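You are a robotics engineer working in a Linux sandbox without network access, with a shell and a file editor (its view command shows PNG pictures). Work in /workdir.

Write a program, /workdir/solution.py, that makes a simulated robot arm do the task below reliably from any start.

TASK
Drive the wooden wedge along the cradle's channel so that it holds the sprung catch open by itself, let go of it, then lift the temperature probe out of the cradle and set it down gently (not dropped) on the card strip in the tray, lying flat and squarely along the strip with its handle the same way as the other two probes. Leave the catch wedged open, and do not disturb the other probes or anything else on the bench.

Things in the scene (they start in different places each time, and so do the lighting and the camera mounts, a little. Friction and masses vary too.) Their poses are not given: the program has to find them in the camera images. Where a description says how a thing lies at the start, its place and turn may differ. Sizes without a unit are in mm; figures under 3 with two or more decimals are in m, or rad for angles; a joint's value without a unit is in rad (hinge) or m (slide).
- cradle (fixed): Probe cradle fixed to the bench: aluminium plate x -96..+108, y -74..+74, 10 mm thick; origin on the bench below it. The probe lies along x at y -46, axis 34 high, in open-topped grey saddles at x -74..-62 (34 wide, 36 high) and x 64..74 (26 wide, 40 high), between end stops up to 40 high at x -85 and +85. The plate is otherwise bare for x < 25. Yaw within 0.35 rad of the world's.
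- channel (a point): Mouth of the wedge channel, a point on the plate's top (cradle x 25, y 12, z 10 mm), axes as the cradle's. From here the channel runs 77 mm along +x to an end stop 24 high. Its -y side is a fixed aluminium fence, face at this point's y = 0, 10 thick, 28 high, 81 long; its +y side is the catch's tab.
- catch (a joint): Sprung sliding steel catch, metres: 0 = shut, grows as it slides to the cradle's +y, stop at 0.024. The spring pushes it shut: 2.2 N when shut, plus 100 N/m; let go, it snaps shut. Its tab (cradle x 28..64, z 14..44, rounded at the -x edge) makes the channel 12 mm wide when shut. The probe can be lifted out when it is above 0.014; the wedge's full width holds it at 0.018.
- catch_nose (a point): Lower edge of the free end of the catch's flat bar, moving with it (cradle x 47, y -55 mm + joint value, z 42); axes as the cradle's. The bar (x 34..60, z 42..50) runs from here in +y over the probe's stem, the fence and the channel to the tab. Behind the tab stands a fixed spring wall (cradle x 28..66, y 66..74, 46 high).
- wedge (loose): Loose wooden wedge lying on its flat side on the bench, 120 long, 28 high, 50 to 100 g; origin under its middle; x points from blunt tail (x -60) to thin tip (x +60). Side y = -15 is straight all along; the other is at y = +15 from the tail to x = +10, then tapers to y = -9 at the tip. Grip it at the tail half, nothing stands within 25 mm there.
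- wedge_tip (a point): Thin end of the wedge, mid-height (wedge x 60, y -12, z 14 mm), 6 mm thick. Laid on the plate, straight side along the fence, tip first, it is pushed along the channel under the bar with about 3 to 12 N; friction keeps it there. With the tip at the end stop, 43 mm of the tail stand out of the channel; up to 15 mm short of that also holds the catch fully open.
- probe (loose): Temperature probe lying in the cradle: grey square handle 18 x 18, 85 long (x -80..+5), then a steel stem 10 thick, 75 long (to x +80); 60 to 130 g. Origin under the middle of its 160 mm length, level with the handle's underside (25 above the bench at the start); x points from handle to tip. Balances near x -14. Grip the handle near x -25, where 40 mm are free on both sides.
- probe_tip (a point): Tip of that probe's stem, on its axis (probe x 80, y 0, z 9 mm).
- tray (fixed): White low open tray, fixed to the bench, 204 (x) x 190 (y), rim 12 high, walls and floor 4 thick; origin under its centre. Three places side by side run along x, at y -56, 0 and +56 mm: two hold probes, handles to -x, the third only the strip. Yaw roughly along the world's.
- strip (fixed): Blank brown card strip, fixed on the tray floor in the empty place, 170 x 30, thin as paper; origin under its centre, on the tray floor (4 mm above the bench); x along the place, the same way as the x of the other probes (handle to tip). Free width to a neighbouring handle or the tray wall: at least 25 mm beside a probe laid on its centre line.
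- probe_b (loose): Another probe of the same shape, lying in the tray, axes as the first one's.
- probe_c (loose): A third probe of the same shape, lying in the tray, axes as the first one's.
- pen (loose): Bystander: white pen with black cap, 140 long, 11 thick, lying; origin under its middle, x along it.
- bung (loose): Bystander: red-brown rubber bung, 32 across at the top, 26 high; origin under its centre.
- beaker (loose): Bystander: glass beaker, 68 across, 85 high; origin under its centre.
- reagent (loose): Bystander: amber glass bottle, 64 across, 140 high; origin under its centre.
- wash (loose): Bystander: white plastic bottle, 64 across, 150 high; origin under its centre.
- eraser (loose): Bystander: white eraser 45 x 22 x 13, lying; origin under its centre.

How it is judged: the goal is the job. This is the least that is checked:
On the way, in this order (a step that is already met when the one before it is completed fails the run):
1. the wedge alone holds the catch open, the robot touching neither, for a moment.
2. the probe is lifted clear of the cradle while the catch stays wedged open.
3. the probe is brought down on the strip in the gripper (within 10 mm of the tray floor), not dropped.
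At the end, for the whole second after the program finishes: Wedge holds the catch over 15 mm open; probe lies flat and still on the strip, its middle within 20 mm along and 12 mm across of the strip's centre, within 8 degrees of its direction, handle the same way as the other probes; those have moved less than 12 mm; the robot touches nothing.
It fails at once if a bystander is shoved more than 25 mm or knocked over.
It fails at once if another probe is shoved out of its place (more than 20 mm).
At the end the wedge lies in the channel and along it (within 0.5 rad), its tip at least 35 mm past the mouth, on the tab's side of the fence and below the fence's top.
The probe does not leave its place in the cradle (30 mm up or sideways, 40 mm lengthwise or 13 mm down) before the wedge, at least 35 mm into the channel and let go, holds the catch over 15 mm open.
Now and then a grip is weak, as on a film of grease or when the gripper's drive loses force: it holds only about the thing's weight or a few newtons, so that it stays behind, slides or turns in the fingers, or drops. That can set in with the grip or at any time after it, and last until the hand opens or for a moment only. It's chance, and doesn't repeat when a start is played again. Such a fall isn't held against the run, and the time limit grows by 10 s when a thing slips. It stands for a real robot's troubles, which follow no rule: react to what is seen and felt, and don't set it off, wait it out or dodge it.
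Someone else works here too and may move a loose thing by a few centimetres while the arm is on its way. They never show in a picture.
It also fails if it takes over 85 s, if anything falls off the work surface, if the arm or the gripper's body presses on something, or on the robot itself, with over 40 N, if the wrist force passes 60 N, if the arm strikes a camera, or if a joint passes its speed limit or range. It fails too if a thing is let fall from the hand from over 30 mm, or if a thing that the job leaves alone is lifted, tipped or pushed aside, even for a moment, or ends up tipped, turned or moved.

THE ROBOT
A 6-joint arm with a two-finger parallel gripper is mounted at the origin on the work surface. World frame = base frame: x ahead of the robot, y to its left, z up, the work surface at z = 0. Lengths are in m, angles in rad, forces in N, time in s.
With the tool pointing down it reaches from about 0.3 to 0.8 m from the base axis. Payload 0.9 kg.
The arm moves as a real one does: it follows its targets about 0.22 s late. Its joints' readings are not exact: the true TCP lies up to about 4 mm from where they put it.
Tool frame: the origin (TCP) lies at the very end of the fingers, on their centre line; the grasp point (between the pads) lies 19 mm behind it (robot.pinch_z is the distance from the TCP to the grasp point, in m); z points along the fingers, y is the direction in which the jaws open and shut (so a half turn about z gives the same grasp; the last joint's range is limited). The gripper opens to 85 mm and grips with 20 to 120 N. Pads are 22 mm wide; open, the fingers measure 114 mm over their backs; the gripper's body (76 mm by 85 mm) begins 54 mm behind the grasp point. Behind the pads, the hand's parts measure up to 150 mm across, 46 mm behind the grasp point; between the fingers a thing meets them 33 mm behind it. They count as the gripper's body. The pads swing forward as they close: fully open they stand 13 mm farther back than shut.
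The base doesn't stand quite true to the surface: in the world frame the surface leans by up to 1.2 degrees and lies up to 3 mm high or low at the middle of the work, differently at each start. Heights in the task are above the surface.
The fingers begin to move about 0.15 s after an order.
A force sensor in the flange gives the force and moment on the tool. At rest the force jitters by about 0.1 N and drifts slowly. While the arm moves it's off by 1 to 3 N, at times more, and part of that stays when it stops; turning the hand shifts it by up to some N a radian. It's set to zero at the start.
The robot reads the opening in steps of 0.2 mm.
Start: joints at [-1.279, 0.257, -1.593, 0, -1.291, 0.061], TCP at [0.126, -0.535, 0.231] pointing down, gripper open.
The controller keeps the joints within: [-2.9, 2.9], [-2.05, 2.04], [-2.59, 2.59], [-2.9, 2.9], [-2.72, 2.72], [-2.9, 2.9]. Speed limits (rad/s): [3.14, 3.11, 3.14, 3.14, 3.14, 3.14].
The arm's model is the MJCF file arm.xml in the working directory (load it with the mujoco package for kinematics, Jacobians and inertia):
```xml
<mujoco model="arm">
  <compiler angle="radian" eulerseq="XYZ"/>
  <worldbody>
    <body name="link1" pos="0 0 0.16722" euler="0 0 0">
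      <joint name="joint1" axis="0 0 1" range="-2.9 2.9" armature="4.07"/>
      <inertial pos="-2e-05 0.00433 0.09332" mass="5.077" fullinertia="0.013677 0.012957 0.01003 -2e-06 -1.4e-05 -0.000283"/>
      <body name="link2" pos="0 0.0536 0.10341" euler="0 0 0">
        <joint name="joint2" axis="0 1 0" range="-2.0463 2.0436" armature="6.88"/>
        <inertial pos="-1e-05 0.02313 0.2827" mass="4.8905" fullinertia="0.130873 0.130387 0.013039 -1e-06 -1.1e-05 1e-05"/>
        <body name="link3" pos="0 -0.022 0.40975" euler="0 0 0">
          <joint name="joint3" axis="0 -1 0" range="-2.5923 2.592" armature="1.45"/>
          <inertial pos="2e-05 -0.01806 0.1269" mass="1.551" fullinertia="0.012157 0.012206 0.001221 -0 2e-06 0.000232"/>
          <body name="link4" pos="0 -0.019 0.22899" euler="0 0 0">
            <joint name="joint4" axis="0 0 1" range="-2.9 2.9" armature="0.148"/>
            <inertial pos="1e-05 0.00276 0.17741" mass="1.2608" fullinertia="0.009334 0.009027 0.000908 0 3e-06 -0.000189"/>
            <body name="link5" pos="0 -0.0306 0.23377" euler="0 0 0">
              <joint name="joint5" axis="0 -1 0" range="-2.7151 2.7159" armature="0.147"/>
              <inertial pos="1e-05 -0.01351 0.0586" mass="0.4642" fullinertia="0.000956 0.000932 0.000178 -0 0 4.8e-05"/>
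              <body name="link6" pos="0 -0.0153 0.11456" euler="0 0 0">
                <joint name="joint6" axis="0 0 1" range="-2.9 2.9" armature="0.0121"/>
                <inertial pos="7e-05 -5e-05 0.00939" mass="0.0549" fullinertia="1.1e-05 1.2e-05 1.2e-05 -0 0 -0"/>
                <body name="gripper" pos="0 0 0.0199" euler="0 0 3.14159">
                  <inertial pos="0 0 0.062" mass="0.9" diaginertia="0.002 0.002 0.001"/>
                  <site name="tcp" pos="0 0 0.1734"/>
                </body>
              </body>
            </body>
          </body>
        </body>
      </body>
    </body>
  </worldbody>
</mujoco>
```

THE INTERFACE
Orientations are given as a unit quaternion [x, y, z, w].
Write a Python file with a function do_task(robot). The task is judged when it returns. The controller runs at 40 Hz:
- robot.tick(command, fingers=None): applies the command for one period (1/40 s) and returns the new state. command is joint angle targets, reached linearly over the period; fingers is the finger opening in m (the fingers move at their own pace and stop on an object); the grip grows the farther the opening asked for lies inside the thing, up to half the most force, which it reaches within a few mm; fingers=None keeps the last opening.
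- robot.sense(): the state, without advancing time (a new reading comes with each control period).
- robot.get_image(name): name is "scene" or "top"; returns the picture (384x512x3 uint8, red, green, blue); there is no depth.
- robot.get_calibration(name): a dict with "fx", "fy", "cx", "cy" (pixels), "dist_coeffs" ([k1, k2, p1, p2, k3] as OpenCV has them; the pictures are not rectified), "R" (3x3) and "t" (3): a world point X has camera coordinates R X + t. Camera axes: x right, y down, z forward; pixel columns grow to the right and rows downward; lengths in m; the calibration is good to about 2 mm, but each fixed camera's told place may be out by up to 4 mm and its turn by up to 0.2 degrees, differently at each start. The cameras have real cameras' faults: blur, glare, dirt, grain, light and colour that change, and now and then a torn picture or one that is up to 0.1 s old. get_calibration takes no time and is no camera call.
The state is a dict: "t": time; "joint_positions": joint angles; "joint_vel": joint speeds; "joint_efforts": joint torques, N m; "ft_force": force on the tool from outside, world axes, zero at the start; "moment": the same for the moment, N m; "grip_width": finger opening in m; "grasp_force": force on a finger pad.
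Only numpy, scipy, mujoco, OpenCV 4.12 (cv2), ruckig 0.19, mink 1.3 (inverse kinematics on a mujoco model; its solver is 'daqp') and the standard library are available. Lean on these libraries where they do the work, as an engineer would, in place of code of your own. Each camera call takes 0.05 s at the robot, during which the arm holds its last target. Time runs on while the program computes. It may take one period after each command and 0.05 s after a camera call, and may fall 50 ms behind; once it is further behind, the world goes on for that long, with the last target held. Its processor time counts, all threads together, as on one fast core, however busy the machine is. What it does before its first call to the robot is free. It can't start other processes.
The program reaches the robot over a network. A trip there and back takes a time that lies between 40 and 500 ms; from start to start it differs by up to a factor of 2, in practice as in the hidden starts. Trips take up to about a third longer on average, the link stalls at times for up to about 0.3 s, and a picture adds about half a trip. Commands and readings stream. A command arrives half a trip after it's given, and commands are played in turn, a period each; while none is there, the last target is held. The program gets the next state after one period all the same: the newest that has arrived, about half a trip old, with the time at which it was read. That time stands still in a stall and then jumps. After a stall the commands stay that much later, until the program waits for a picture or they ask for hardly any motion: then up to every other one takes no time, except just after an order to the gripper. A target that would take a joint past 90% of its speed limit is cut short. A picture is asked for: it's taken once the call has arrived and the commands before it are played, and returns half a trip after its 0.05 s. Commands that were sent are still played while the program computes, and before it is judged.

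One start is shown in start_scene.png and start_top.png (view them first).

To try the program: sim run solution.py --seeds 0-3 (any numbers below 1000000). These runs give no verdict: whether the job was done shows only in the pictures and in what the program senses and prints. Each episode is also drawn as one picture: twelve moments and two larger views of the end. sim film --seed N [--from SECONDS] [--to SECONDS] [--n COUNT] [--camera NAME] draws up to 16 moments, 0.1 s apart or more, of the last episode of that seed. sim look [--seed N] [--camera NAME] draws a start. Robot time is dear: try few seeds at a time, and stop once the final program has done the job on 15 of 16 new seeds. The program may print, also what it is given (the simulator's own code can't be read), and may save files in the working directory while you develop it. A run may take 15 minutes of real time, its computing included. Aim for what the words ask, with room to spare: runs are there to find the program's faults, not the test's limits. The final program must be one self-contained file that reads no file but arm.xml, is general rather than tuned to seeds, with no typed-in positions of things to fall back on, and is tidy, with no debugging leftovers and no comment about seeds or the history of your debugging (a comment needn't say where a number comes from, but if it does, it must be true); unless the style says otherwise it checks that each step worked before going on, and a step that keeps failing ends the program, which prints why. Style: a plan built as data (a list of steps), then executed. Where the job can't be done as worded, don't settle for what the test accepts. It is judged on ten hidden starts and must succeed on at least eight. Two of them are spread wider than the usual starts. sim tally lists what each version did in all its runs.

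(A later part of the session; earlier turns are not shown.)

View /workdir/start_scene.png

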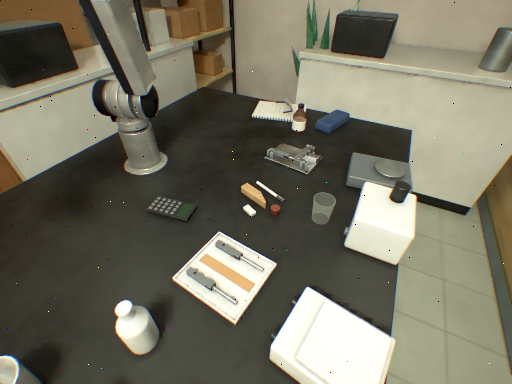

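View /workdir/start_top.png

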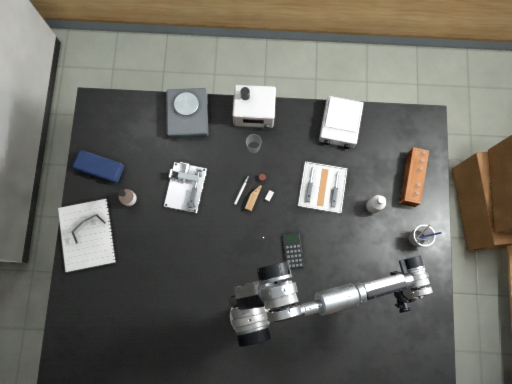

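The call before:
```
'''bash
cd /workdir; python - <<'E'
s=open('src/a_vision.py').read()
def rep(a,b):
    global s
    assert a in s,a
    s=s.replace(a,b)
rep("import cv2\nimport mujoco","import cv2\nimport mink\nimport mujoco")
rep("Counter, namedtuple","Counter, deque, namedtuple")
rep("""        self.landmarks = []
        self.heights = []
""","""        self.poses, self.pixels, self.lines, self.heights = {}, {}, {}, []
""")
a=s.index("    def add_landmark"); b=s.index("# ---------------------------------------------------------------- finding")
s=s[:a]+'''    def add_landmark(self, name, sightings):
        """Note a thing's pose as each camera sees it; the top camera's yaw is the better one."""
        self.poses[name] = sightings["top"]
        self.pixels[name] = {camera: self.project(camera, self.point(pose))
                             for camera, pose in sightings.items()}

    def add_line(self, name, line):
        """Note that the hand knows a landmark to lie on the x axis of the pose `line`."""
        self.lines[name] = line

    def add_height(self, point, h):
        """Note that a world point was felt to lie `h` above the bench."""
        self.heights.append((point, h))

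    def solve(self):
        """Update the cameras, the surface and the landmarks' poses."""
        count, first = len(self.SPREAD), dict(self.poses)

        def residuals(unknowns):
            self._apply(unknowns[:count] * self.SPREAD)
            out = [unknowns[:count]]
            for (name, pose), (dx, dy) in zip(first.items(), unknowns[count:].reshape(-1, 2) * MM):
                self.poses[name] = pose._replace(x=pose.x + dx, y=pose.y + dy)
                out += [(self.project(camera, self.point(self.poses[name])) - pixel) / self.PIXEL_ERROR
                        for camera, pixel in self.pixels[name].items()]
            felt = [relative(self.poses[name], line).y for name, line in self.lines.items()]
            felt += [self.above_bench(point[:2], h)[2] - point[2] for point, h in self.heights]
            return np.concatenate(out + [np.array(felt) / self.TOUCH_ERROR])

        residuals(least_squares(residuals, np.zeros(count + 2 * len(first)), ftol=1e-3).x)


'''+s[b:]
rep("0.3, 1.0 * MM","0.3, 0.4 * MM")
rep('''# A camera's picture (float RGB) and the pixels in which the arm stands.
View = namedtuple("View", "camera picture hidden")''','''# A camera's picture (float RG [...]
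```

View /workdir/pics/z.png

```text
top [2.8 2.7 2.7 2.7] scene [19.   7.9  9.8 18.7] 
   cradle [508.2 376.3 -19.6   0. ] [-14.1   8.8   0.5   0. ] 0.63
   tray [ 609.9 -304.8    8.8    0. ] [-7.4 -1.   0.3  0. ] 0.72
   wedge [500.4 -59.6 -30.2   0. ] in channel [ 178.3 -436.5  -10.5  -10. ] 0.56 0.89
   wedge [500.  -59.5 -30.3   0. ] [-3.4  1.1  0.2  0. ] 0.89
0 0.8313694000244141
   rooms [34.5 34.1 33.5 33.5]
   carry 0.118 0.707 tall 0.0
0.08740234375 5.575
   carry 0.118 0.774 tall 0.0994604
0.08964991569519043 5.675000000000001
top [0.5 3.4 0.4 4. ] scene [ 6.7  5.  10.3  5.5] 
   cradle [ 463.5 -302.9   18.1    0. ] [  4.5 -12.9  -0.4   0. ] 0.69
   tray [491.1 338.4  -3.8   0. ] [  7.9 -11.6  -0.3   0. ] 0.75
   wedge [439.4 -93.7   6.5   0. ] in channel [ 74.8 187.1 -11.6 -10. ] 0.54 0.98
   wedge [439.5 -93.7   6.5   0. ] [-1.3  0.9 -0.8  0. ] 0.83
1 0.7521665096282959
   rooms [28.4 26.7 26.7 26.7]
   carry 0.118 0.214 tall 0.0
0.0809183120727539 3.9250000000000003
   carry 0.118 0.999 tall 0.1125776
0.09512114524841309 6.45
top [ 9.7 15.6 14.1 13. ] scene [3.7 5.9 7.6 2.6] 
   cradle [461.3 151.6 -16.6   0. ] [-8.4  0.6  0.6  0. ] 0.66
   tray [ 480.3 -280.4  -18.1    0. ] [-3.1 -0.   0.4  0. ] 0.69
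   wedge [460.6 -65.9  23.9   0. ] in channel [ 100.9 -234.9   40.4  -10. ] 0.53 0.96
   wedge [460.6 -65.9  23.9   0. ] [-0.9  1.2  0.4  0. ] 0.76
2 0.7744784355163574
   rooms [34.4 34.4 36.4 36.4]
   carry 0.118 0.353 tall 0.0
0.07998394966125488 4.4
   carry 0.118 1.099 tall 0.1004716
0.09202075004577637 6.75
top [4.1 7.1 2.5 3.3] scene [2.8 7.4 2.3 1. ] 
   cradle [ 428.9 -315.9    3.2    0. ] [ 2.9 -0.1  0.8  0. ] 0.58
   tray [467.  345.5 -13.4   0. ] [-0.   0.1  1.2  0. ] 0.83
   wedge [543.8  -1.7  22.2   0. ] in channel [165.9 279.5  19.  -10. ] 0.47 0.97
   wedge [543.9  -1.7  22.2   0. ] [-1.9  2.7  2.7  0. ] 0.71
3 0.7174618244171143
   rooms [31.8 32.  31.5 31.5]
   carry 0.118 0.371 tall 0.0
0.08301067352294922 4.45
   carry 0.07 1.302 tall 0.1233916
0.09252643585205078 6.45
top [10.1  3.5  3.5  9.2] scene [15.1  7.3  5.7 10.4] 
   cradle [532.2 281.4 -17.    0. ] [-4.6 -0.3  0.5  0. ] 0.64
   tray [ 469.8 -210.1  -13.1    0. ] [-7.5 -1.8 -0.   0. ] 0.77
   wedge [493.8 -20.   14.6   0. ] in channel [  89.1 -324.4   31.7  -10. ] 0.52 0.96
   wedge [493.8 -19.9  14.7   0. ] [ 0.1  1.4 -0.5  0. ] 0.81
4 0.7693030834197998
   rooms [36.2 36.2 36.4 36.6]
   carry 0.118 0.561 tall 0.0
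0.08199214935302734 5.075
   carry 0.118 0.603 tall 0.0869892
0.08506155014038086 5.1000000000000005
top [ 0.4 11.9  0.2  0.2] scene [ 9.9 10.6 10.9  9.8] 
   cradle [ 500.8 -230.6   -8.6    0. ] [ 7.  -6.4  0.3  0. ] 0.6
   tray [513.  265.3 -18.5   0. ] [-3.3  1.5  0.6  0. ] 0.82
   wedge [577.6 -26.5  14.9   0. ] in channel [ 76.7 189.3  23.5 -10. ] 0.51 0.96
   wedge [577.6 -26.5  14.9   0. ] [0.9 1.8 0.4 0. ] 0.77
5 0.7162458896636963
   rooms [34.8 34.8 36.1 36.3]
   carry 0.118 0.213 tall 0.0
0.07999324798583984 3.9250000000000003
   carry 0.07 0.868 tall 0.12532963
0.08300542831420898 5.0
top [17.4 12.4  7.5 10.2] scene [4.9 3.6 3.6 3.7] 
   cradle [603.5 291.1  -5.3   0. ] [-0.4  4.8 -0.5  0. ] 0.65
   tray [ 587.6 -155.3   -6.8    0. ] [-0.4  3.5 -0.1  0. ] 0.88
   wedge [479.1  82.7  17.5   0. ] in channel [ -69.9 -247.9   22.7  -10. ] 0.49 0.96
   wedge [479.1  82.7  17.4   0. ] [-0.7  4.5  0.7  0. ] 0.65
6 0.7245855331420898
   rooms [34.  34.  34.8 34.5]
   carry 0.118 0.368 tall 0.0
0.08108401298522949 4.45
   carry 0.118 0.552 tall 0.103140004
0.08279800415039062 4.925000000000001
top [1.6 1.2 1.2 1.7] scene [1.9 1.1 1.4 1.6] 
   cradle [ 490.8 -284.7  -11.2    0. ] [-4.2  0.2 -0.   0. ] 0.64
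   tray [531.4 385.9  12.9   0. ] [-6.4 18.5  0.3  0. ] 0.84
   wedge [532.8   2.8   8.5   0. ] in channel [ 23.5 263.2  19.6 -10. ] 0.52 0.97
   wedge [532.8   2.9   8.5   0. ] [-0.3  1.3  0.8  0. ] 0.71
7 0.7271349430084229
   rooms [33.8 35.1 35.1 35.1]
   carry 0.118 0.276 tall 0.0
0.08420038223266602 4.125
   carry 0.07 0.88 tall 0.12606001
0.09159684181213379 5.025
top [14.7  5.7  4.  11.3] scene [0.2 4.5 4.5 0.1] 
   cradle [507.9 241.3  11.5   0. ] [6.2 6.2 0.  0. ] 0.7
   tray [ 520.5 -370.9   -5.3    0. ] [5.1 5.9 0.1 0. ] 0.64
   wedge [ 487.3 -112.   -26.     0. ] in channel [ -60.4 -372.3  -37.5  -10. ] 0.58 0.96
   wedge [ 487.3 -112.   -26.1    0. ] [ 1.5 -3.   0.5  0. ] 0.92
8 0.775784969329834
   rooms [31.7 33.6 33.6 33.7]
   carry 0.118 0.482 tall 0.0
0.08061480522155762 4.825
   carry 0.118 0.728 tall 0.10075242
0.08600831031799316 5.525
top [12.4 10.1 12.2 12. ] scene [3.8 1.7 2.4 2.5] 
   cradle [ 478.  -347.9   11.1    0. ] [-7.6  6.1 -0.1  0. ] 0.53
   tray [612.3 337.1  16.8   0. ] [-4.8  3.4 -0.3  0. ] 0.89
   wedge [619.4  29.8  33.    0. ] in channel [251.1 312.9  21.9 -10. ] 0.43 0.93
   wedge [619.4  29.8  33.1   0. ] [-2.7 -0.6 -0.7  0. ] 0.74
9 0.7528972625732422
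   rooms [34.7 34.7 36.7 37.7]
   carry 0.118 0.531 tall 0.0
0.08618283271789551 4.9750000000000005
   carry 0.118 0.835 tall 0.102128804
0.09135866165161133 5.875
top [2.3 2.4 3.1 4.5] scene [1.4 1.4 1.3 1.3] 
   cradle [557.1 214.7 -14.4   0. ] [2.5 3.5 0.3 0. ] 0.63
   tray [ 569.1 -277.5   13.6    0. ] [ 4.5 -1.5 -0.1  0. ] 0.75
   wedge [472.7 -35.3  -6.2   0. ] in channel [  12.6 -291.2    8.2  -10. ] 0.5 0.97
   wedge [472.8 -35.2  -6.2   0. ] [-4.1  3.8  0.2  0. ] 0.81
10 0.8138477802276611
   rooms [29.3 29.3 29.3 30.2]
   carry 0.118 0.456 tall 0.0
0.08556175231933594 4.7250000000000005
   carry 0.118 0.58 tall 0.08735441
0.08669066429138184 5.025
top [27.9 24.4 24.1 29.8] scene [0.1 4.1 2.  0.1] 
   cradle [458.1 171.1 -18.7   0. ] [ 8.6 -6.3  1.   0. ] 0.65
   tray [ 528.2 -347.9  -14.8    0. ] [ 2.7 -0.5  0.1  0. ] 0.65
   wedge [ 422.3 -115.8    3.8    0. ] in channel [  90.1 -309.8   22.5  -10. ] 0.52 0.97
   wedge [ 422.4 -115.8    3.8    0. ] [0.6 0.2 0.6 0. ] 0.89
11 0.822084903717041
   rooms [36.6 37.2 38.  38.8]
   carry 0.118 0.443 tall 0.0076400004
0.08159804344177246 4.7
   carry 0.07 0.522 tall 0.13361564
0.07935786247253418 3.85
```

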